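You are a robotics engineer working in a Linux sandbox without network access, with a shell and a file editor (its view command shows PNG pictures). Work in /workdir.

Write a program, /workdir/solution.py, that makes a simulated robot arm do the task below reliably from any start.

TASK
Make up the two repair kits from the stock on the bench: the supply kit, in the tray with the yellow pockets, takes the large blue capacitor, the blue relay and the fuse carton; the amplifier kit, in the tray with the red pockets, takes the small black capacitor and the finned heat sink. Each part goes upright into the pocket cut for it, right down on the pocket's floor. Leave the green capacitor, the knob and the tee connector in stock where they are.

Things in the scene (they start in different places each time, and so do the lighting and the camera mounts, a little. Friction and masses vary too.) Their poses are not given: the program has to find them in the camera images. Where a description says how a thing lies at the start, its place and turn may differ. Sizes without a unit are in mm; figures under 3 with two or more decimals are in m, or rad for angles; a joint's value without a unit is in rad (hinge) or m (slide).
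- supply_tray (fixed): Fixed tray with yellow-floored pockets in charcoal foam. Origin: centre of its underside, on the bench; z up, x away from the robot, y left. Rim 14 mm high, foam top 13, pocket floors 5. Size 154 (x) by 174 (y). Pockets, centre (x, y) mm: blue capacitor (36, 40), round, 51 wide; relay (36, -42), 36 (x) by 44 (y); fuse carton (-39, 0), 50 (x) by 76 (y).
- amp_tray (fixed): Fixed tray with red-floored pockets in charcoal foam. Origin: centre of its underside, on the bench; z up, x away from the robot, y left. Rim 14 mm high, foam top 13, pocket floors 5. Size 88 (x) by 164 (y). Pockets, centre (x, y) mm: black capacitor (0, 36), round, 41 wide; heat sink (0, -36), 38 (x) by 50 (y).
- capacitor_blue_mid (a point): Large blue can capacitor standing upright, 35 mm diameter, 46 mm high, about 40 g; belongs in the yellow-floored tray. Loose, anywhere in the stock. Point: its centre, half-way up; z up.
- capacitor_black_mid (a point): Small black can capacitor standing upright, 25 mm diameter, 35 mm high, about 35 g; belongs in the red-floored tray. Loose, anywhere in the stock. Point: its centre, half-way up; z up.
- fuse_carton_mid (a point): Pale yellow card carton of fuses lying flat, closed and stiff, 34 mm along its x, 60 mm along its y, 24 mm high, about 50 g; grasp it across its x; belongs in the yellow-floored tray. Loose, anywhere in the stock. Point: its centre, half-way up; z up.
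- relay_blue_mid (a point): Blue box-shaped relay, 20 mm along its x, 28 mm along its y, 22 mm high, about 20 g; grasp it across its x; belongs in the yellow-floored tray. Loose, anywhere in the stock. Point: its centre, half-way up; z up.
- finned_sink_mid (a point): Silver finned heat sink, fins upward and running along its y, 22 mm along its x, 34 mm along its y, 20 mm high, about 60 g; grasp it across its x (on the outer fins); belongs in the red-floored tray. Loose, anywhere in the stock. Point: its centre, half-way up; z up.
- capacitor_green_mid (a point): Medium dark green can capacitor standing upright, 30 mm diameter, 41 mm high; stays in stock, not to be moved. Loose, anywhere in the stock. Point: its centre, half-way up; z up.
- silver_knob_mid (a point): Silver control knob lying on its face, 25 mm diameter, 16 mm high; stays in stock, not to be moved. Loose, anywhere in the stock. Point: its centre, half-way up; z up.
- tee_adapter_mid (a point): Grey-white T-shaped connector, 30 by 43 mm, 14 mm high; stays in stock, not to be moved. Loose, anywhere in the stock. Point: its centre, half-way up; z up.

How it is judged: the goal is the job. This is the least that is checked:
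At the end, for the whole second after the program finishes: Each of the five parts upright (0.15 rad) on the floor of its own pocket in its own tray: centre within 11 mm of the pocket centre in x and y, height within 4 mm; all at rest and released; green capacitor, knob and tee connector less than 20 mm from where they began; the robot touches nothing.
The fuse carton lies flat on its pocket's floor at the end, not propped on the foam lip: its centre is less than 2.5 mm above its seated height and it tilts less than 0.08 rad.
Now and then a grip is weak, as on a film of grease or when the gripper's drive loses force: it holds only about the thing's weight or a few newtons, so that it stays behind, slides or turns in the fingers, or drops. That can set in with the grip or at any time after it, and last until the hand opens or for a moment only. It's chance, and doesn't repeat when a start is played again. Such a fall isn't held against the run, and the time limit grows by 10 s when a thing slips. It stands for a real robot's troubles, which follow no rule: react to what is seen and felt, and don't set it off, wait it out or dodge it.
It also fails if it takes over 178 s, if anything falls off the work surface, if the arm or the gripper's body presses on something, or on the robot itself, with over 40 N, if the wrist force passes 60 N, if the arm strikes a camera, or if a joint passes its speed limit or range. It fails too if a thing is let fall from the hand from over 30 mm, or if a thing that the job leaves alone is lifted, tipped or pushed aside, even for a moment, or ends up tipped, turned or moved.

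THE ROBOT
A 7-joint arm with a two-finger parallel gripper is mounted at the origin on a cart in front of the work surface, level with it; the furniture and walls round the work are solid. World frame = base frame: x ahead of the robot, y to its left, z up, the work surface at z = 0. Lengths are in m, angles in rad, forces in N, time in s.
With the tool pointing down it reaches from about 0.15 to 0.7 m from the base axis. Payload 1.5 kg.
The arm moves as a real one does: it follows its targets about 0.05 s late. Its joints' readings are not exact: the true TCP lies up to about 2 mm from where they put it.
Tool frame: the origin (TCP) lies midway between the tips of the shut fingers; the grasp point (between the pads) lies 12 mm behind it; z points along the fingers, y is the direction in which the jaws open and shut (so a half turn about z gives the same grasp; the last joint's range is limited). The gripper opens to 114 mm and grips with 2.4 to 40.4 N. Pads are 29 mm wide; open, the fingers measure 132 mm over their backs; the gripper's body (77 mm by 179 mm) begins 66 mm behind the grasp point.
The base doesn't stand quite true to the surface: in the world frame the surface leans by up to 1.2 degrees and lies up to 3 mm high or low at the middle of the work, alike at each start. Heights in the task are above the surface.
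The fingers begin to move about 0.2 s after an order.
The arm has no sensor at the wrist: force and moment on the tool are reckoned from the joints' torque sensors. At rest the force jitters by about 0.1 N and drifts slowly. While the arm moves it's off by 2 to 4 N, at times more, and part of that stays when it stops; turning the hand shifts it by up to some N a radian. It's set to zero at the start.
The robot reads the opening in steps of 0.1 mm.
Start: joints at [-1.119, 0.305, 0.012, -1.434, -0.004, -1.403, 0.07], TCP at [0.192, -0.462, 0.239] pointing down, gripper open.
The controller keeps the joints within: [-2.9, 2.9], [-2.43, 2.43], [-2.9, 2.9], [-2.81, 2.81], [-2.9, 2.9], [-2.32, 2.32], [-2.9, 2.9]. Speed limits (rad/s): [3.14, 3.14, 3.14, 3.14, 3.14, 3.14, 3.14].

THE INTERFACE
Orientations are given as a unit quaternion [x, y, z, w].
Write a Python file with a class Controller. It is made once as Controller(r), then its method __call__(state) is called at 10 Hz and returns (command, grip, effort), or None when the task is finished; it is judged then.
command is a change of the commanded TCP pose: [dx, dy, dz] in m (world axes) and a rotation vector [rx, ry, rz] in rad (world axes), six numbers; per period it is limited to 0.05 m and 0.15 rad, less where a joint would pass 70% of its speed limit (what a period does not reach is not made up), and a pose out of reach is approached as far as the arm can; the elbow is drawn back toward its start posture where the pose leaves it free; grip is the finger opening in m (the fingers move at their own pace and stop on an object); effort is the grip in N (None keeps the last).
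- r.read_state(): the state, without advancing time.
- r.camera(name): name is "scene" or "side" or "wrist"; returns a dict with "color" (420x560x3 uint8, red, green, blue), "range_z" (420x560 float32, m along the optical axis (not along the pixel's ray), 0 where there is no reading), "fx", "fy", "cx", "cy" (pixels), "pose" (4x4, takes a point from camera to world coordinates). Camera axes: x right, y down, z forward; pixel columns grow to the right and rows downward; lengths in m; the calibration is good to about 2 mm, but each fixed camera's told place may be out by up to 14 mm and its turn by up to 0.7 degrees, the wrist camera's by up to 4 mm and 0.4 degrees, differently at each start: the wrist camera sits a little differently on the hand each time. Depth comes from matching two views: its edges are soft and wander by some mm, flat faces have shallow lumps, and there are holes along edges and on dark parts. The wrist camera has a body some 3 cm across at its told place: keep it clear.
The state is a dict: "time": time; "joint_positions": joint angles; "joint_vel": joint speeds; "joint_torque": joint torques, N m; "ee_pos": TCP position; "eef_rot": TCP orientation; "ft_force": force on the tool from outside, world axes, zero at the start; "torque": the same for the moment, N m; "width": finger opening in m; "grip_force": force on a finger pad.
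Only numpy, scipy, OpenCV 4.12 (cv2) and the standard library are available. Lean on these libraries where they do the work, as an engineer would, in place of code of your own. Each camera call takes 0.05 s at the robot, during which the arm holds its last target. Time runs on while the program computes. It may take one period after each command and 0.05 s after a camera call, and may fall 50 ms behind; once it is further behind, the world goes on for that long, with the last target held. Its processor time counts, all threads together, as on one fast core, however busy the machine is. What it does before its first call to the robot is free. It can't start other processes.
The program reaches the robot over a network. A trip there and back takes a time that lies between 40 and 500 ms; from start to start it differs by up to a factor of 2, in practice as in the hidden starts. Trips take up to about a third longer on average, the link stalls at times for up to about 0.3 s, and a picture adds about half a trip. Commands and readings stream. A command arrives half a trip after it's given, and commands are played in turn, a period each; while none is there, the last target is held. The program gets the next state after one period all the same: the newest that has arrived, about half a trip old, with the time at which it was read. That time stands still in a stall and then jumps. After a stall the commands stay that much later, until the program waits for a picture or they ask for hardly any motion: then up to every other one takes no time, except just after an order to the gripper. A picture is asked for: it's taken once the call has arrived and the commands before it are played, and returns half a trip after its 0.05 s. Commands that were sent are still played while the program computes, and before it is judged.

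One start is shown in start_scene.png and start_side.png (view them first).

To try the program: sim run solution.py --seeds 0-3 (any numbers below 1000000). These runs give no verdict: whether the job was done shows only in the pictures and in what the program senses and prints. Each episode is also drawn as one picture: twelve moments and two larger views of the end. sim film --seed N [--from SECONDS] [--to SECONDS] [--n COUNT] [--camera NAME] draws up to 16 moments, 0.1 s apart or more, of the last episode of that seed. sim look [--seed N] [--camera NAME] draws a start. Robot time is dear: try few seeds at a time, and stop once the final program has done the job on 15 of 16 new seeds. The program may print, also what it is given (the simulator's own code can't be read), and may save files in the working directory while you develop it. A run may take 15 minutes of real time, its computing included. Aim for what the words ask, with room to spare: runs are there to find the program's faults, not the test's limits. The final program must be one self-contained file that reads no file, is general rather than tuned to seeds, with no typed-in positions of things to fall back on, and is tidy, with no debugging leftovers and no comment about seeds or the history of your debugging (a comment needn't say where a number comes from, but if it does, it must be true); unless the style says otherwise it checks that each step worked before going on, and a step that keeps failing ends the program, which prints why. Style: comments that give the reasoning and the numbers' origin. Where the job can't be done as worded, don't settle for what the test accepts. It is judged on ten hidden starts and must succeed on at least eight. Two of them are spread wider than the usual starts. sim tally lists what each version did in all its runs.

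View /workdir/start_scene.png

View /workdir/start_side.png

```bash
cd /workdir; ls -la; sim --help; sim run --help; sim look --help; sim film --help; nproc; python3 -V
```

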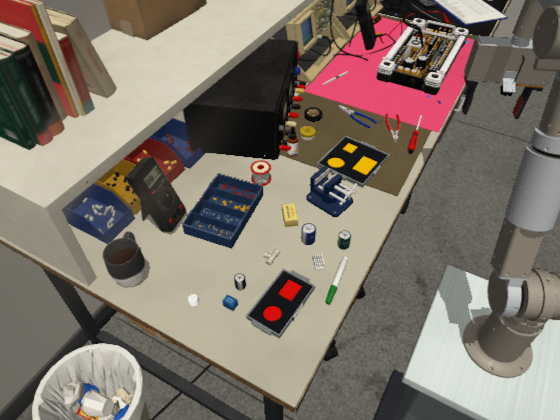

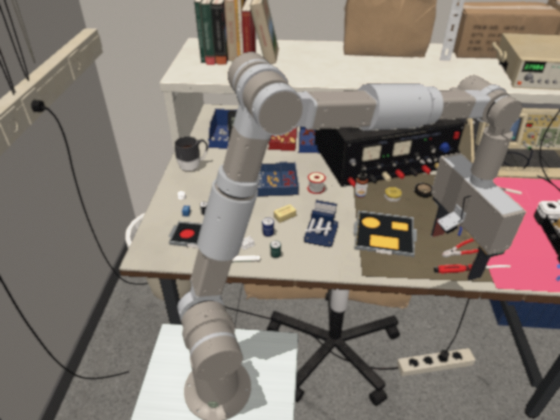

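```text
total 660
drwxr-xr-x  3 agent agent   4096 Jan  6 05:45 .
drwxr-xr-x 23 root  root    4096 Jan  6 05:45 ..
drwxr-xr-x  2 agent agent   4096 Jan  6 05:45 pics
-rw-r--r--  1 agent agent 373343 Jan  1  1970 start_scene.png
-rw-r--r--  1 agent agent 283914 Jan  1  1970 start_side.png
usage: sim [-h] {run,look,film,tally} ...

positional arguments:
  {run,look,film,tally}

options:
  -h, --help            show this help message and exit
usage: sim run [-h] [--seeds SEEDS] [--film] program

positional arguments:
  program

options:
  -h, --help     show this help message and exit
  --seeds SEEDS
  --film
usage: sim look [-h] [--seed SEED] [--camera CAMERA]

options:
  -h, --help       show this help message and exit
  --seed SEED
  --camera CAMERA
usage: sim film [-h] [--seed SEED] [--from START] [--to STOP] [--n N]
                [--camera CAMERA]

options:
  -h, --help       show this help message and exit
  --seed SEED
  --from START
  --to STOP
  --n N
  --camera CAMERA
4
Python 3.13.15
```

```bash
cd /workdir; mkdir -p d; cat > probe.py <<'E'
import numpy as np, pickle, time, os
class Controller:
    def __init__(s,r):
        s.r=r
    def __call__(s,st):
        d={'st':st}
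        for n in ('scene','side','wrist'):
            d[n]=s.r.camera(n); print(n,s.r.read_state()['time'])
        k=len([f for f in os.listdir('/workdir/d') if f.startswith('p')])
        pickle.dump(d,open('/workdir/d/p%d_%d.pkl'%(k,os.getpid()),'wb'))
        print(st)
        for n in ('scene','side','wrist'): print(n,d[n]['fx'],d[n]['cx'],np.round(d[n]['pose'],3))
        return None
E
time sim run probe.py --seeds 0-7; ls d pics; sim look --seed 1 --camera wrist
```

```text
seed 0: ran (2.21 s)
  peaks (forces smoothed over 0.04 s; joint_speed as a share of its limit): {'wrist_N': 0.2, 'joint_speed': 0.01}
  printed:
    scene 0.2
    side 0.5417
    wrist 0.8333
    {'time': 0.0, 'joint_positions': array([-1.11705733e+00,  3.04901264e-01,  1.45934347e-02, -1.43393081e+00,
            1.28749535e-03, -1.40003699e+00,  6.85461758e-02]), 'joint_vel': array([-0.00168989, -0.00125317,  0.00103273,  0.00133737,  0.02837519,
            0.0048608 , -0.00192348]), 'joint_torque': array([-2.26706832e-01, -1.99561749e+01, -6.70682635e-01,  1.05657926e+01,
           -4.04180901e-01,  1.57743726e-03,  2.05379770e-02]), 'ee_pos': array([ 0.19586187, -0.4610078 ,  0.23823875]), 'eef_rot': array([ 0.83318131, -0.55299099,  0.00259367, -0.00177444]), 'ft_force': array([0., 0., 0.]), 'torque': array([-0.00402182, -0.00260146, -0.00604945]), 'grip_force': 0.0, 'width': 0.11424}
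    scene 456.1197748835386 283.8338621080196 [[-0.886 -0.334  0.321  0.158]
     [-0.462  0.674 -0.576  0.568]
     [-0.024 -0.659 -0.752  0.882]
     [ 0.     0.     0.     1.   ]]
    side 462.4668493250667 273.98782897302834 [[ 0.091 -0.622  0.778 -0.496]
     [-0.996 -0.038  0.087 -0.184]
     [-0.024 -0.782 -0.622  0.858]
     [ 0.     0.     0.     1.   ]]
    wrist 395.8513554885833 277.19643317797266 [[-0.922 -0.373 -0.106  0.225]
     [-0.388  0.883  0.263 -0.537]
     [-0.005  0.283 -0.959  0.402]
     [ 0.     0.     0.     1.   ]]
seed 1: ran (2.15 s)
  peaks (forces smoothed over 0.04 s; joint_speed as a share of its limit): {'wrist_N': 0.2, 'joint_speed': 0.01}
  printed:
    scene 0.1917
    side 0.4833
    wrist 0.7583
    {'time': 0.0, 'joint_positions': array([-1.11705434e+00,  3.04904006e-01,  1.45892625e-02, -1.43393379e+00,
            1.28834047e-03, -1.40002907e+00,  6.85402625e-02]), 'joint_vel': array([-0.00151271, -0.00080319,  0.00334442,  0.00238558,  0.02852729,
            0.00394108, -0.00157634]), 'joint_torque': array([-2.23709087e-01, -1.99338688e+01, -6.59959294e-01,  1.05923455e+01,
           -3.84310937e-01,  1.01445308e-02,  2.01887240e-02]), 'ee_pos': array([ 0.19586227, -0.46100897,  0.23823637]), 'eef_rot': array([ 0.83318262, -0.55298901,  0.00259453, -0.00177373]), 'ft_force': array([0., 0., 0.]), 'torque': array([ 0.00596966, -0.0136583 ,  0.00404095]), 'grip_force': 0.0, 'width': 0.11424}
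    scene 456.1197748835386 283.8338621080196 [[-0.857 -0.378  0.35   0.178]
     [-0.516  0.648 -0.561  0.589]
     [-0.015 -0.661 -0.75   0.877]
     [ 0.     0.     0.     1.   ]]
    side 462.4668493250667 273.98782897302834 [[ 0.084 -0.642  0.762 -0.478]
     [-0.996 -0.047  0.07  -0.18 ]
     [-0.009 -0.765 -0.644  0.882]
     [ 0.     0.     0.     1.   ]]
    wrist 395.8513554885833 277.19643317797266 [[-0.922 -0.373 -0.106  0.225]
     [-0.388  0.883  0.263 -0.537]
     [-0.005  0.283 -0.959  0.402]
     [ 0.     0.     0.     1.   ]]
seed 2: ran (2.16 s)
  peaks (forces smoothed over 0.04 s; joint_speed as a share of its limit): {'wrist_N': 0.2, 'joint_speed': 0.01}
  printed:
    scene 0.25
    side 0.5167
    wrist 0.7917
    {'time': 0.0, 'joint_positions': array([-1.11705031e+00,  3.04904109e-01,  1.45911866e-02, -1.43393109e+00,
            1.28508558e-03, -1.40002667e+00,  6.85422563e-02]), 'joint_vel': array([ 0.00027708, -0.00031975,  0.00276233,  0.00045404,  0.02837771,
            0.00332284, -0.00195089]), 'joint_torque': array([-2.27109242e-01, -1.99543432e+01, -6.93297479e-01,  1.05655493e+01,
           -3.98069915e-01,  3.09131845e-03, -3.58956392e-03]), 'ee_pos': array([ 0.1958649 , -0.46101001,  0.23823737]), 'eef_rot': array([ 0.83318384, -0.55298717,  0.00259605, -0.00177136]), 'ft_force': array([0., 0., 0.]), 'torque': array([ 0.00150344,  0.00784353, -0.00427188]), 'grip_force': 0.0, 'width': 0.11424}
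    scene 456.1197748835386 283.8338621080196 [[-0.864 -0.374  0.338  0.151]
     [-0.504  0.654 -0.564  0.575]
     [-0.01  -0.657 -0.753  0.883]
     [ 0.     0.     0.     1.   ]]
    side 462.4668493250667 273.98782897302834 [[ 0.118 -0.612  0.782 -0.471]
     [-0.993 -0.052  0.109 -0.18 ]
     [-0.026 -0.789 -0.614  0.879]
     [ 0.     0.     0.     1.   ]]
    wrist 395.8513554885833 277.19643317797266 [[-0.922 -0.374 -0.106  0.225]
     [-0.388  0.883  0.263 -0.537]
     [-0.005  0.283 -0.959  0.402]
     [ 0.     0.     0.     1.   ]]
seed 3: ran (2.53 s)
  peaks (forces smoothed over 0.04 s; joint_speed as a share of its limit): {'wrist_N': 0.2, 'joint_speed': 0.01}
  printed:
    scene 0.2917
    side 0.6583
    wrist 1.1167
    {'time': 0.0, 'joint_positions': array([-1.11705321e+00,  3.04903570e-01,  1.45881986e-02, -1.43393143e+00,
            1.29236696e-03, -1.40003065e+00,  6.85431996e-02]), 'joint_vel': array([-3.55393140e-04, -8.06191681e-05,  1.79708859e-03,  7.36147054e-04,
            2.77906863e-02,  2.28412901e-03, -2.10889494e-03]), 'joint_torque': array([-2.04462767e-01, -1.99448178e+01, -6.81651726e-01,  1.05451782e+01,
           -3.98649833e-01,  1.60383210e-02,  2.48440961e-02]), 'ee_pos': array([ 0.19586359, -0.46100864,  0.23823735]), 'eef_rot': array([ 0.83318165, -0.55299046,  0.00259595, -0.00177502]), 'ft_force': array([0., 0., 0.]), 'torque': array([-0.00397307, -0.00552328, -0.00844606]), 'grip_force': 0.0, 'width': 0.11424}
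    scene 456.1197748835386 283.8338621080196 [[-0.853 -0.394  0.341  0.163]
     [-0.521  0.636 -0.569  0.588]
     [ 0.007 -0.663 -0.748  0.888]
     [ 0.     0.     0.     1.   ]]
    side 462.4668493250667 273.98782897302834 [[ 0.143 -0.612  0.778 -0.497]
     [-0.989 -0.112  0.094 -0.179]
     [ 0.029 -0.783 -0.621  0.876]
     [ 0.     0.     0.     1.   ]]
    wrist 395.8513554885833 277.19643317797266 [[-0.922 -0.374 -0.106  0.225]
     [-0.388  0.883  0.263 -0.537]
     [-0.005  0.283 -0.959  0.402]
     [ 0.     0.     0.     1.   ]]
seed 4: ran (2.36 s)
  peaks (forces smoothed over 0.04 s; joint_speed as a share of its limit): {'wrist_N': 0.2, 'joint_speed': 0.01}
  printed:
    scene 0.2667
    side 0.6417
    wrist 0.9667
    {'time': 0.0, 'joint_positions': array([-1.11705363e+00,  3.04904132e-01,  1.45903418e-02, -1.43392903e+00,
            1.28896453e-03, -1.40003085e+00,  6.85367075e-02]), 'joint_vel': array([-0.00082856, -0.00128942,  0.00147994,  0.00162313,  0.02825539,
            0.00277865, -0.00211204]), 'joint_torque': array([-2.19104321e-01, -1.99723956e+01, -6.89803087e-01,  1.05696400e+01,
           -4.08797140e-01,  3.24568051e-02, -8.99320647e-03]), 'ee_pos': array([ 0.19586382, -0.46100971,  0.238238  ]), 'eef_rot': array([ 0.83318405, -0.55298685,  0.002596  , -0.00177343]), 'ft_force': array([0., 0., 0.]), 'torque': array([ 0.01568785, -0.01126767,  0.01684695]), 'grip_force': 0.0, 'width': 0.11424}
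    scene 456.1197748835386 283.8338621080196 [[-0.864 -0.379  0.332  0.169]
     [-0.504  0.649 -0.57   0.596]
     [ 0.001 -0.66  -0.752  0.906]
     [ 0.     0.     0.     1.   ]]
    side 462.4668493250667 273.98782897302834 [[ 0.11  -0.618  0.778 -0.49 ]
     [-0.994 -0.076  0.08  -0.181]
     [ 0.01  -0.782 -0.623  0.883]
     [ 0.     0.     0.     1.   ]]
    wrist 395.8513554885833 277.19643317797266 [[-0.922 -0.374 -0.106  0.225]
     [-0.388  0.883  0.263 -0.537]
     [-0.005  0.283 -0.959  0.402]
     [ 0.     0.     0.     1.   ]]
seed 5: ran (2.48 s)
  peaks (forces smoothed over 0.04 s; joint_speed as a share of its limit): {'wrist_N': 0.2, 'joint_speed': 0.01}
  printed:
    scene 0.4417
    side 0.7583
    wrist 1.0833
    {'time': 0.0, 'joint_positions': array([-1.11705299e+00,  3.04900960e-01,  1.45895639e-02, -1.43393599e+00,
            1.28953285e-03, -1.40003461e+00,  6.85358014e-02]), 'joint_vel': array([-0.00107254, -0.00182541,  0.00240466,  0.00131848,  0.02832477,
            0.00149319, -0.00281454]), 'joint_torque': array([-2.09800515e-01, -1.99778134e+01, -6.69359221e-01,  1.05349109e+01,
           -4.12822323e-01, -2.44835775e-03,  2.96407468e-02]), 'ee_pos': array([ 0.19586214, -0.46100606,  0.23823703]), 'eef_rot': array([ 0.83318426, -0.55298654,  0.00259279, -0.00177542]), 'ft_force': array([0., 0., 0.]), 'torque': array([-0.0013258 ,  0.00354876,  0.00568869]), 'grip_force': 0.0, 'width': 0.11424}
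    scene 456.1197748835386 283.8338621080196 [[-0.856 -0.369  0.361  0.169]
     [-0.516  0.628 -0.582  0.601]
     [-0.012 -0.685 -0.728  0.88 ]
     [ 0.     0.     0.     1.   ]]
    side 462.4668493250667 273.98782897302834 [[ 0.13  -0.627  0.769 -0.472]
     [-0.991 -0.062  0.116 -0.191]
     [-0.025 -0.777 -0.629  0.872]
     [ 0.     0.     0.     1.   ]]
    wrist 395.8513554885833 277.19643317797266 [[-0.922 -0.373 -0.106  0.225]
     [-0.388  0.883  0.263 -0.537]
     [-0.005  0.283 -0.959  0.402]
     [ 0.     0.     0.     1.   ]]
seed 6: ran (2.72 s)
  peaks (forces smoothed over 0.04 s; joint_speed as a share of its limit): {'wrist_N': 0.2, 'joint_speed': 0.01}
  printed:
    scene 0.2833
    side 0.7167
    wrist 1.3083
    {'time': 0.0, 'joint_positions': array([-1.11705760e+00,  3.04900468e-01,  1.45894559e-02, -1.43393272e+00,
            1.28409135e-03, -1.40002719e+00,  6.85409776e-02]), 'joint_vel': array([-0.00039836, -0.00138428,  0.00164955,  0.00171276,  0.0280373 ,
            0.00270462, -0.00199729]), 'joint_torque': array([-2.00187691e-01, -1.99350247e+01, -6.69730687e-01,  1.05697941e+01,
           -4.22678807e-01,  1.45251125e-02,  4.61506114e-03]), 'ee_pos': array([ 0.19586007, -0.46101099,  0.23823867]), 'eef_rot': array([ 0.83318177, -0.55299029,  0.00259632, -0.0017703 ]), 'ft_force': array([0., 0., 0.]), 'torque': array([0.00690177, 0.00251163, 0.00320109]), 'grip_force': 0.0, 'width': 0.11424}
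    scene 456.1197748835386 283.8338621080196 [[-0.874 -0.346  0.342  0.178]
     [-0.486  0.659 -0.574  0.603]
     [-0.027 -0.668 -0.744  0.906]
     [ 0.     0.     0.     1.   ]]
    side 462.4668493250667 273.98782897302834 [[ 0.134 -0.616  0.776 -0.497]
     [-0.991 -0.083  0.105 -0.182]
     [ 0.    -0.783 -0.622  0.888]
     [ 0.     0.     0.     1.   ]]
    wrist 395.8513554885833 277.19643317797266 [[-0.922 -0.373 -0.106  0.225]
     [-0.388  0.883  0.263 -0.537]
     [-0.005  0.283 -0.959  0.402]
     [ 0.     0.     0.     1.   ]]
seed 7: ran (2.24 s)
  peaks (forces smoothed over 0.04 s; joint_speed as a share of its limit): {'wrist_N': 0.2, 'joint_speed': 0.01}
  printed:
    scene 0.225
    side 0.55
    wrist 0.8667
    {'time': 0.0, 'joint_positions': array([-1.11705650e+00,  3.04904234e-01,  1.45888184e-02, -1.43393714e+00,
            1.28898865e-03, -1.40003364e+00,  6.85408204e-02]), 'joint_vel': array([-0.00042339, -0.000645  ,  0.00303053,  0.00064296,  0.02823718,
            0.00349539, -0.00256577]), 'joint_torque': array([ -0.18093699, -19.96981039,  -0.70682912,  10.59043604,
            -0.41043721,  -0.02240386,   0.02217743]), 'ee_pos': array([ 0.19586002, -0.46100692,  0.23823501]), 'eef_rot': array([ 0.83318173, -0.55299036,  0.00259111, -0.00177596]), 'ft_force': array([0., 0., 0.]), 'torque': array([-0.00842481,  0.00564197,  0.01528445]), 'grip_force': 0.0, 'width': 0.11424}
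    scene 456.1197748835386 283.8338621080196 [[-0.86  -0.363  0.358  0.142]
     [-0.51   0.632 -0.583  0.582]
     [-0.015 -0.684 -0.729  0.874]
     [ 0.     0.     0.     1.   ]]
    side 462.4668493250667 273.98782897302834 [[ 0.148 -0.602  0.785 -0.496]
     [-0.989 -0.101  0.11  -0.198]
     [ 0.013 -0.792 -0.61   0.857]
     [ 0.     0.     0.     1.   ]]
    wrist 395.8513554885833 277.19643317797266 [[-0.922 -0.373 -0.106  0.225]
     [-0.388  0.883  0.263 -0.537]
     [-0.005  0.283 -0.959  0.402]
     [ 0.     0.     0.     1.   ]]
8 run
d:
p0_870.pkl
p1_869.pkl
p2_874.pkl
p3_871.pkl
p4_913.pkl
p5_915.pkl
p6_910.pkl
p7_919.pkl

pics:
picture: /workdir/pics/look_1.png

real	0m13.883s
user	0m0.027s
sys	0m0.009s
```

```bash
cd /workdir; cat > v.py <<'E'
import numpy as np, pickle, glob, cv2
def cloud(c):
    z=c['range_z']; v,u=np.indices(z.shape)
    P=np.stack([(u-c['cx'])/c['fx']*z,(v-c['cy'])/c['fy']*z,z],-1)
    return P@c['pose'][:3,:3].T+c['pose'][:3,3]
def ortho(c,z=0,res=.0015):
    X,Y=np.meshgrid(np.arange(.85,.2,-res),np.arange(.5,-.55,-res),indexing='ij')
    p=(np.stack([X,Y,X*0+z],-1)-c['pose'][:3,3])@c['pose'][:3,:3]
    return cv2.remap(c['color'],(p[...,0]/p[...,2]*c['fx']+c['cx']).astype('f4'),(p[...,1]/p[...,2]*c['fy']+c['cy']).astype('f4'),1)
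if __name__=='__main__':
    D=[pickle.load(open(f,'rb')) for f in sorted(glob.glob('d/p*'))]
    o=[ortho(d['scene']) for d in D]
    cv2.imwrite('a.png',np.vstack([np.hstack(o[i:i+2]) for i in range(0,8,2)])[...,::-1])
    d=D[0]; rows=[]
    for n in ('scene','side','wrist'):
        h=cloud(d[n])[...,2]; im=cv2.applyColorMap(np.clip((h+.03)/.12*255,0,255).astype('u1'),cv2.COLORMAP_TURBO); im[d[n]['range_z']==0]=0
        rows.append(np.vstack([d[n]['color'][...,::-1],im]))
    cv2.imwrite('b.png',np.hstack(rows))
E
python3 v.py
```

View /workdir/a.png

View /workdir/b.png

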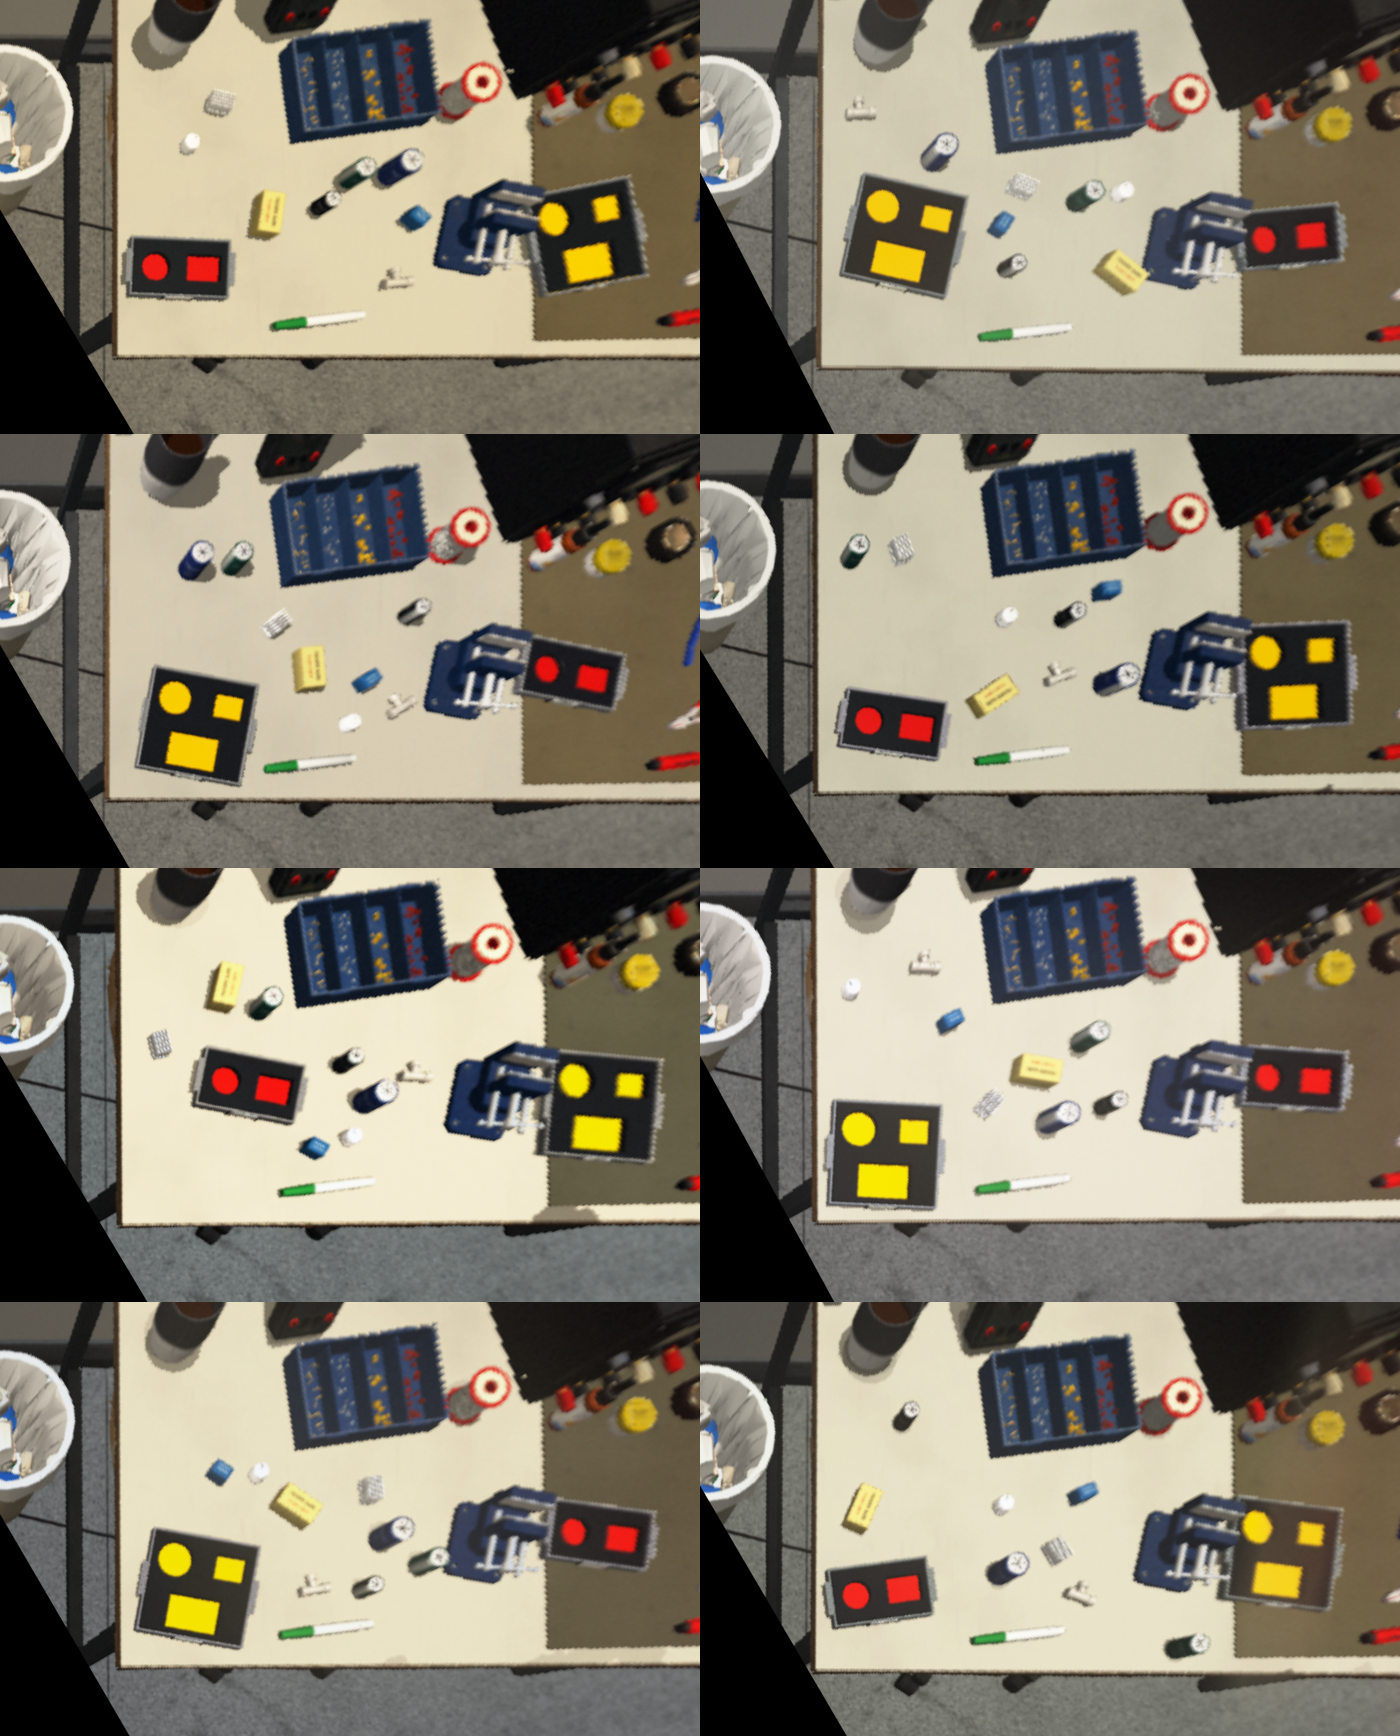

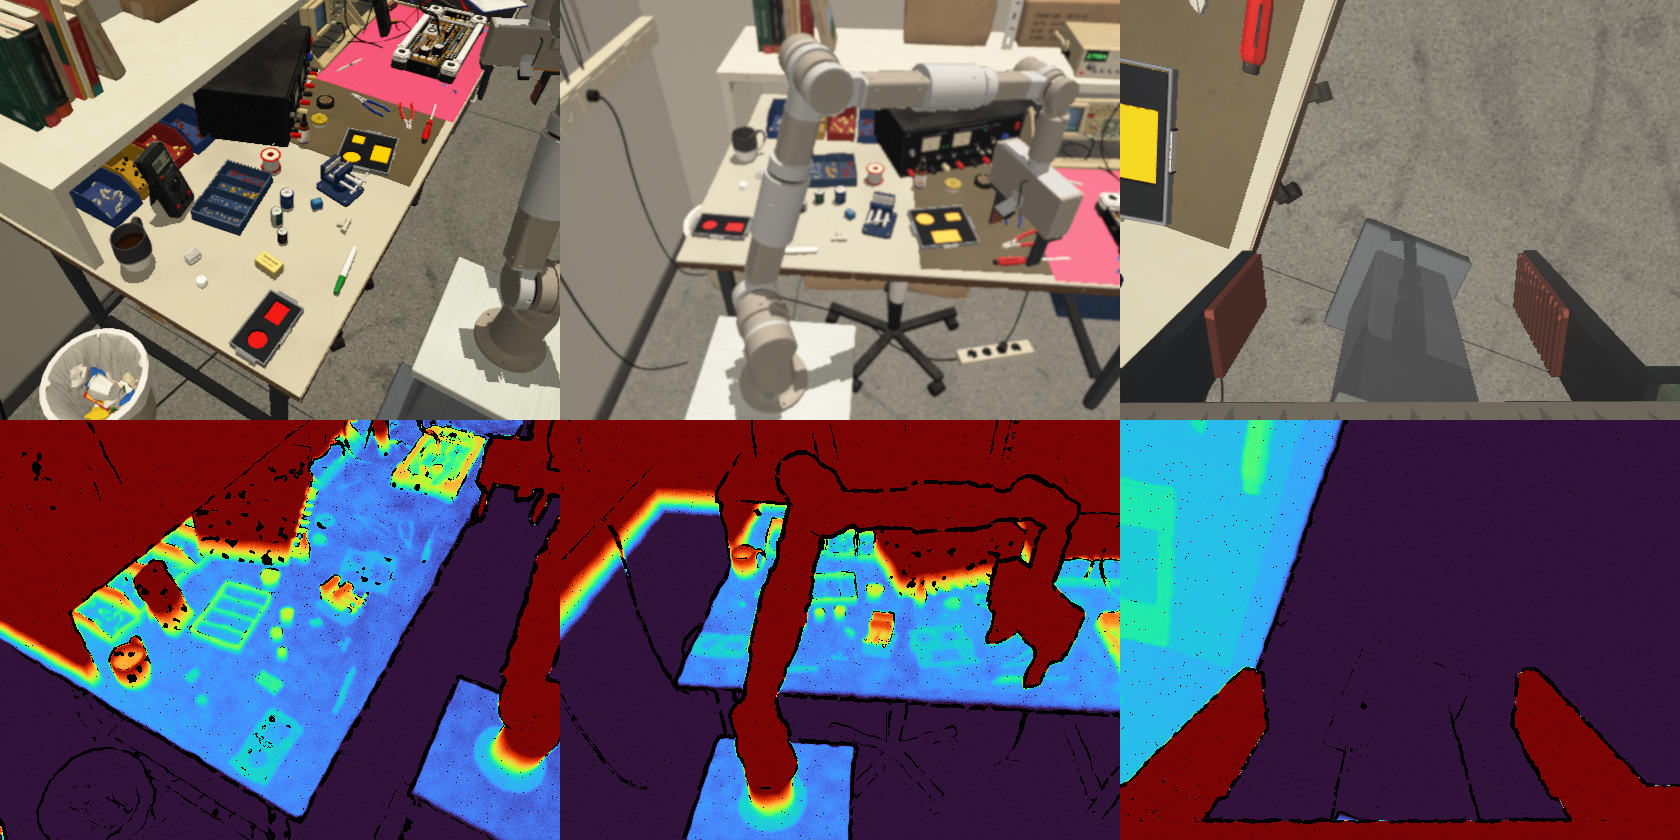

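```bash
cd /workdir; cat > v2.py <<'E'
from v import *
from scipy.spatial.transform import Rotation as R
D=[pickle.load(open(f,'rb')) for f in sorted(glob.glob('d/p*'))]
for d in D[:3]:
    T=np.eye(4);T[:3,:3]=R.from_quat(d['st']['eef_rot']).as_matrix();T[:3,3]=d['st']['ee_pos']
    print(np.round(np.linalg.inv(T)@d['wrist']['pose'],4), d['wrist']['cy'],d['wrist']['fy'])
d=D[0]
P=np.vstack([cloud(d[n])[d[n]['range_z']>0] for n in ('scene','side')])
np.set_printoptions(linewidth=250)
ys=np.arange(.6,-.7,-.05)
print('    ',' '.join('%3d'%round(y*100) for y in ys))
for x in np.arange(1.0,.2,-.04):
    print('%.2f'%x,' '.join('%3d'%(100*max(P[(abs(P[:,0]-x)<.02)&(abs(P[:,1]-y)<.025),2].max(initial=-.09),-.09)) for y in ys))
E
python3 v2.py; python3 -c "import matplotlib; print('mpl')"
```

```text
[[-3.000e-04 -9.583e-01 -2.857e-01  8.160e-02]
 [ 1.000e+00 -6.000e-04  1.000e-03  1.700e-03]
 [-1.100e-03 -2.857e-01  9.583e-01 -1.637e-01]
 [ 0.000e+00  0.000e+00  0.000e+00  1.000e+00]] 206.5536493525694 395.8513554885833
[[-3.000e-04 -9.583e-01 -2.857e-01  8.160e-02]
 [ 1.000e+00 -5.000e-04  9.000e-04  1.700e-03]
 [-1.000e-03 -2.857e-01  9.583e-01 -1.637e-01]
 [ 0.000e+00  0.000e+00  0.000e+00  1.000e+00]] 206.5536493525694 395.8513554885833
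[[-3.000e-04 -9.583e-01 -2.857e-01  8.160e-02]
 [ 1.000e+00 -5.000e-04  9.000e-04  1.700e-03]
 [-1.000e-03 -2.857e-01  9.583e-01 -1.637e-01]
 [ 0.000e+00  0.000e+00  0.000e+00  1.000e+00]] 206.5536493525694 395.8513554885833
      60  55  50  45  40  35  30  25  20  15  10   5   0  -5 -10 -15 -20 -25 -30 -35 -40 -45 -50 -55 -60 -65
1.00  -9  -9  -9  -9  -9  -8  28  27  47  47  49  49  47  39  27  27  27  27  27  27  27  27  27  27  27  28
0.96  -9  -9  -9  -9  -9   0  28  28  27  35  33  36  35  31  27  27  27  27  28  27  28  28  27  27  28  27
0.92  -9  -9  -9  -9  -9  15  28  28  27  27  27  27  27  27  28  27  27  27  28  29  28  27  29  28  27  16
0.88  -9  -9  -9  -9  -9  -9  27  27  27  28  28  27  27  27  29  27  28  28  31  30  27  27  27  29  32  23
0.84  -9  -9  -9  -9  -9  -9  27  27  27  27  28  27  27  27  27  27  30  27  33  26  26  31  26  26  26  25
0.80  -9  -9  -9  -9  -9  -9   8   8   8   0  28   9   3   2   2   1  32  18  32  18  18  18  19  18  18  17
0.76  15  -9  -9  -9  -9  -9   8   8   8   1  36  41   3   2  33   2   1  32  34  20  18  20  19  17  12   0
0.72  24  -9  -9  -9  -9  -9   0   0   1   2   1   2   2   1  35   3   4  18  37  21  23  17  36  38   0  22
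0.68  25  -9  -9  -9  -9  -9   0   0   1   2   0  33   2   2  35   3   4  37  38  14   4   2  37   2   0  21
0.64  -9  -9  -9  -9  -9  -8   0   0   1   2   0   2  11   2   2   2   0   0  40   7   1   1  28   3   0   0
0.60  -9  -9  -9  -9  -9  -4   0   0   0   1   0  38   3   3   3   1  41  41  42   0   0   0   0   2  30   0
0.56  -9  -9  -9  -9  -9  -6   0   0   0   2   2  48   5   3   4   0  42  42  43   0   0  42   0   1   0  15
0.52  -9  -9  -9  -9  -9  -5   0   0   0   5   1  46  50   0   1   1  44  43   2   1   0  44   0   1   3  18
0.48  -9  -9  -9  -9  -9  -4   1   0   0   3   8   0  42  23   0   5  45  46   1  36   0  46   2   6   0  20
0.44  -9  -9  -9  -9  -9  -4   1   0   0   5   0   0  49  25   0   0   6   5  49  37   0   0  17  10  25   0
0.40  -9  -9  -9  -9  -9  -3   0   0   1   5  11   0   1  29   0   0   0  50   0   0  50  21  43  12  27   2
0.36  -9  -9  -9  -9  -9  -9   0   0   0   1   8   0  48  17   0   0   0  52   0   0  51  30  18  31  28  23
0.32  -9  -9  -9  -9  -9  -9   0   0   0   1   2  22  56  27   0   0  53  54   0   0  55  55  22  19  27  24
0.28  -9  -9  -9  -9  -9  -9  -9  -9  -9   0  16  25  56  52  -9  -9  54  55  48  -9  57  57  55  36  27  21
0.24  -9  -9  -9  -9  -9  -9  -9  -9  -9  -9  -9   3  11  60  -9  -9  55  58  49  57  57  57  56  36  36  33
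Traceback (most recent call last):
  File "<string>", line 1, in <module>
    import matplotlib; print('mpl')
    ^^^^^^^^^^^^^^^^^
ModuleNotFoundError: No module named 'matplotlib'
```

```bash
cd /workdir; cat > probe2.py <<'E'
import numpy as np, pickle, time, os
from scipy.spatial.transform import Rotation as R
def down(y): return R.from_euler('z',y)*R.from_euler('x',np.pi)
class Controller:
    def __init__(s,r):
        s.r=r; s.g=None; s.log=[]; s.pics=[]; s.grip=.114
    def __call__(s,st):
        s.st=st
        if s.g is None:
            s.p=st['ee_pos'].copy(); s.R=R.from_quat(st['eef_rot']); s.g=s.main()
        c=next(s.g,None)
        s.log.append((st,s.p.copy(),s.R.as_quat(),s.grip))
        if c is None:
            pickle.dump((s.log,s.pics),open('/workdir/d/s_%d.pkl'%(time.time()*1000%1e8),'wb')); return None
        return c,s.grip,20
    def move(s,p,Rr,v=.35):
        p=np.array(p);d=p-s.p; w=(Rr*s.R.inv()).as_rotvec()
        n=int(np.ceil(max(np.linalg.norm(d)/v*1.57,np.linalg.norm(w)/1.3*1.57,.4)*10))
        for k in np.diff((1-np.cos(np.linspace(0,np.pi,n+1)))/2):
            s.p=s.p+d*k; s.R=R.from_rotvec(w*k)*s.R
            yield np.r_[d*k,w*k]
    def wait(s,n):
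        for i in range(n): yield np.zeros(6)
    def snap(s):
        yield from s.wait(2)
        c=s.r.camera('wrist'); c['st']=s.r.read_state(); s.pics.append(c)
        print(round(c['st']['time'],2),np.round((c['st']['ee_pos']-s.p)*1e3,1),np.round((R.from_quat(c['st']['eef_rot'])*s.R.inv()).as_rotvec(),4),np.round(c['st']['ft_force'],1),c['st']['width'])
    def main(s):
        for p in [(.46,-.30,.26),(.42,-.08,.26),(.42,.16,.26),(.6,.16,.26),(.58,-.08,.26)]:
            yield from s.move(p,down(0)); yield from s.snap()
        for y in (0,1.5,-1.5):
            yield from s.move((.52,.03,.13),down(y)); yield from s.snap()
        yield from s.move((.52,.03,.13),down(0))
        for g in (.06,.03,0):
            s.grip=g; yield from s.wait(10); yield from s.snap()
        s.grip=.114
        for p in [(.64,.2,.13),(.68,.22,.13),(.72,.24,.13)]:
            yield from s.move(p,down(0)); yield from s.snap()
E
sim run probe2.py --seeds 0-3; ls d pics
```

```text
seed 0: ran (27.75 s)
  peaks (forces smoothed over 0.04 s; joint_speed as a share of its limit): {'wrist_N': 3.45, 'joint_speed': 0.43}
  printed:
    1.94 [-5.9 -3.   0.4] [-0.0073  0.0034 -0.0098] [-3.4 -0.4 -1.2] 0.114036
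    3.58 [-4.2 -1.1  0.5] [-0.0066  0.001  -0.0076] [-6.   0.1 -0.5] 0.114036
    5.19 [-3.  -4.6  0.2] [-0.0076  0.0019 -0.014 ] [-5.8 -2.7  0.8] 0.114036
    6.61 [-3.7  0.1 -0.1] [-0.0055  0.0018 -0.0034] [-4.5 -1.3 -0.7] 0.114036
    8.19 [-4.   2.   0.7] [-0.0044  0.0017  0.001 ] [-4.6 -2.1 -0.7] 0.114036
    9.58 [-3.  -1.5  0.3] [-0.0061  0.0006 -0.0081] [-5.  -1.8 -0.8] 0.114036
    12.03 [-5.5 -1.   0.7] [-0.0036 -0.0044 -0.0036] [-2.9 -7.6 -1.8] 0.114036
    16.23 [-3.7 -0.8  0.1] [ 0.0016  0.0063 -0.0063] [ 0.2  0.6 -0.1] 0.114036
    19.68 [-4.  -0.7  0.3] [-0.0058  0.0022 -0.005 ] [-4.1 -0.4 -0.5] 0.059976
    21.2 [-4.  -0.7  0.3] [-0.0058  0.0023 -0.005 ] [-4.  -0.9 -0.2] 0.029988
    22.88 [-4.  -0.7  0.2] [-0.0058  0.0024 -0.005 ] [-3.8 -0.1 -1.4] 0.000408
    24.5 [-4.1  1.2 -0.3] [-0.0049  0.0018 -0.0032] [-5.6 -0.9 -0.8] 0.113934
    25.38 [-3.7 -3.7  0.6] [-0.0075  0.0034 -0.0084] [-3.2 -1.9 -0.1] 0.114036
    26.38 [-2.9 -0.6  0.7] [-0.0045 -0.0011 -0.0064] [-4.  -1.5 -0.3] 0.114036
seed 1: ran (27.22 s, 0.07 s of it while the program computed)
  peaks (forces smoothed over 0.04 s; joint_speed as a share of its limit): {'wrist_N': 1.98, 'joint_speed': 0.43}
  printed:
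    1.92 [-5.9 -2.8  0.4] [-0.0073  0.0035 -0.0091] [1.7 2.8 0.8] 0.114036
    3.51 [-4.2 -0.9  0.5] [-0.0065  0.001  -0.0075] [ 2.1  4.6 -0.3] 0.114036
    5.12 [-3.2 -4.3  0.3] [-0.0075  0.0018 -0.0133] [1.7 4.8 1.1] 0.114036
    6.53 [-3.7  0.2 -0.1] [-0.0054  0.0016 -0.0037] [ 2.5  3.  -0.1] 0.114036
    8.12 [-4.   1.6  1.2] [-0.0049  0.0008  0.0012] [1.5 3.4 0.5] 0.114036
    9.5 [-3.4 -1.3  0.3] [-0.0061  0.0017 -0.0074] [2.  2.9 0. ] 0.114036
    11.91 [-5.5 -1.   0.7] [-0.0035 -0.0046 -0.004 ] [-1.1  4.8 -1.1] 0.114036
    16.1 [-3.6 -0.8  0.1] [ 0.0016  0.0063 -0.0063] [-1.5 -0.7  0.8] 0.114036
    19.49 [-4.  -0.7  0.3] [-0.0058  0.0023 -0.005 ] [2.3 1.7 0. ] 0.059976
    20.94 [-3.9 -0.7  0.3] [-0.0058  0.0021 -0.005 ] [ 1.6  1.3 -0.5] 0.029988
    22.46 [-4.  -0.7  0.3] [-0.0058  0.0023 -0.005 ] [1.4 1.9 0.3] 0.000408
    23.96 [-4.3  1.  -0.2] [-0.0052  0.0026 -0.0038] [ 1.5  3.8 -1. ] 0.11362799999999999
    24.88 [-3.6 -2.   0.6] [-0.0067  0.0019 -0.0063] [2.1 1.8 0.9] 0.114036
    25.77 [-4.4  0.5 -0.3] [-0.0059  0.0031 -0.0039] [ 1.8  3.7 -0. ] 0.114036
seed 2: ran (27.34 s)
  peaks (forces smoothed over 0.04 s; joint_speed as a share of its limit): {'wrist_N': 2.5, 'joint_speed': 0.43}
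  printed:
    1.98 [-5.9 -2.9  0.4] [-0.0073  0.0033 -0.0094] [ 0.8  1.2 -0.4] 0.114036
    3.55 [-4.4 -1.9  0.3] [-0.0066  0.0013 -0.0089] [ 0.3 -0.9  0.7] 0.114036
    5.19 [-3.  -4.5  0.3] [-0.0078  0.0019 -0.0142] [-0.1 -0.1  0.8] 0.114036
    6.59 [-4.  -0.1 -0.1] [-0.0058  0.0027 -0.0039] [-0.8  0.3 -0.7] 0.114036
    8.2 [-4.   1.6  0.8] [-0.0048  0.0015  0.001 ] [-0.1  0.4 -0.9] 0.114036
    9.59 [-3.  -1.3  0.4] [-0.0059  0.0005 -0.0083] [-1.1 -0.3  0.7] 0.114036
    12.03 [-5.6 -1.   0.6] [-0.0036 -0.0042 -0.003 ] [ 0.3 -0.3  0. ] 0.114036
    16.22 [-3.6 -0.8  0. ] [ 0.0015  0.0064 -0.0063] [ 0.7 -1.5  0.8] 0.114036
    19.74 [-4.  -0.7  0.3] [-0.0058  0.0023 -0.005 ] [-0.1  0.9 -0.7] 0.059976
    21.23 [-4.  -0.7  0.3] [-0.0058  0.0023 -0.005 ] [-0.8  0.8 -1.8] 0.029988
    22.72 [-4.  -0.7  0.3] [-0.0058  0.0023 -0.005 ] [-0.2 -0.1 -0.8] 0.000408
    24.2 [-4.2  1.1 -0.3] [-0.005   0.0023 -0.0037] [ 0.7  0.1 -0.4] 0.11373
    25.06 [-2.5 -3.4  0.6] [-0.006  -0.     -0.0088] [-0.2  0.6 -1.4] 0.114036
    25.97 [-4.   0.9 -0.2] [-0.0049  0.0014 -0.0037] [-0.2  1.   0.9] 0.114036
seed 3: ran (29.6 s)
  peaks (forces smoothed over 0.04 s; joint_speed as a share of its limit): {'wrist_N': 3.57, 'joint_speed': 0.43}
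  printed:
    2.07 [-6.  -3.4  0.3] [-0.0073  0.0033 -0.0102] [-0.1 -0.8 -3.1] 0.114036
    3.82 [-3.8 -1.   0.4] [-0.0064  0.0004 -0.0074] [-1.8  0.3 -1.6] 0.114036
    5.56 [-3.  -4.9  0.3] [-0.0086  0.0017 -0.014 ] [-0.1 -1.1 -1.2] 0.114036
    7.11 [-4.1  0.5 -0.1] [-0.0049  0.0028 -0.0015] [-1.9 -2.6 -1.7] 0.114036
    8.86 [-4.1  1.5  1.4] [-0.005   0.0007 -0.0002] [-1.2 -0.7 -2.5] 0.114036
    10.47 [-2.7 -1.5  0.5] [-0.0058 -0.0012 -0.0068] [-2.7 -0.8 -1.6] 0.114036
    13.07 [-5.1 -0.9  0.9] [-0.0034 -0.0052 -0.0041] [-1.8 -1.2 -2.5] 0.114036
    17.52 [-3.6 -0.8  0.1] [ 0.0017  0.0062 -0.0061] [-0.2 -0.2 -2. ] 0.114036
    21.1 [-4.  -0.7  0.3] [-0.0058  0.0023 -0.005 ] [-1.1 -0.5 -2. ] 0.059976
    22.77 [-4.  -0.7  0.3] [-0.0058  0.0023 -0.005 ] [-0.7 -0.9 -1.1] 0.029988
    24.44 [-4.  -0.7  0.3] [-0.0058  0.0023 -0.005 ] [-0.5  0.2 -1.5] 0.000408
    26.06 [-4.5  1.4 -0.2] [-0.0052  0.003  -0.0031] [-1.4 -0.6 -2.9] 0.113934
    27.1 [-3.4 -2.1  0.8] [-0.0061  0.0012 -0.0067] [-1.1 -1.2 -1.5] 0.114036
    28.16 [-5.1  2.1 -0.6] [-0.0053  0.0039 -0.0017] [-1.3  0.5 -1.8] 0.114036
seed 0 drawn, picture: /workdir/pics/film_12_0.png
seed 1 drawn, picture: /workdir/pics/film_12_1.png
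seed 2 drawn, picture: /workdir/pics/film_12_2.png
seed 3 drawn, picture: /workdir/pics/film_12_3.png
4 run
d:
p0_870.pkl
p1_869.pkl
p2_874.pkl
p3_871.pkl
p4_913.pkl
p5_915.pkl
p6_910.pkl
p7_919.pkl
s_17144297.pkl
s_17145209.pkl
s_17146977.pkl
s_17147435.pkl

pics:
film_12_0.png
film_12_1.png
film_12_2.png
film_12_3.png
look_1.png
```

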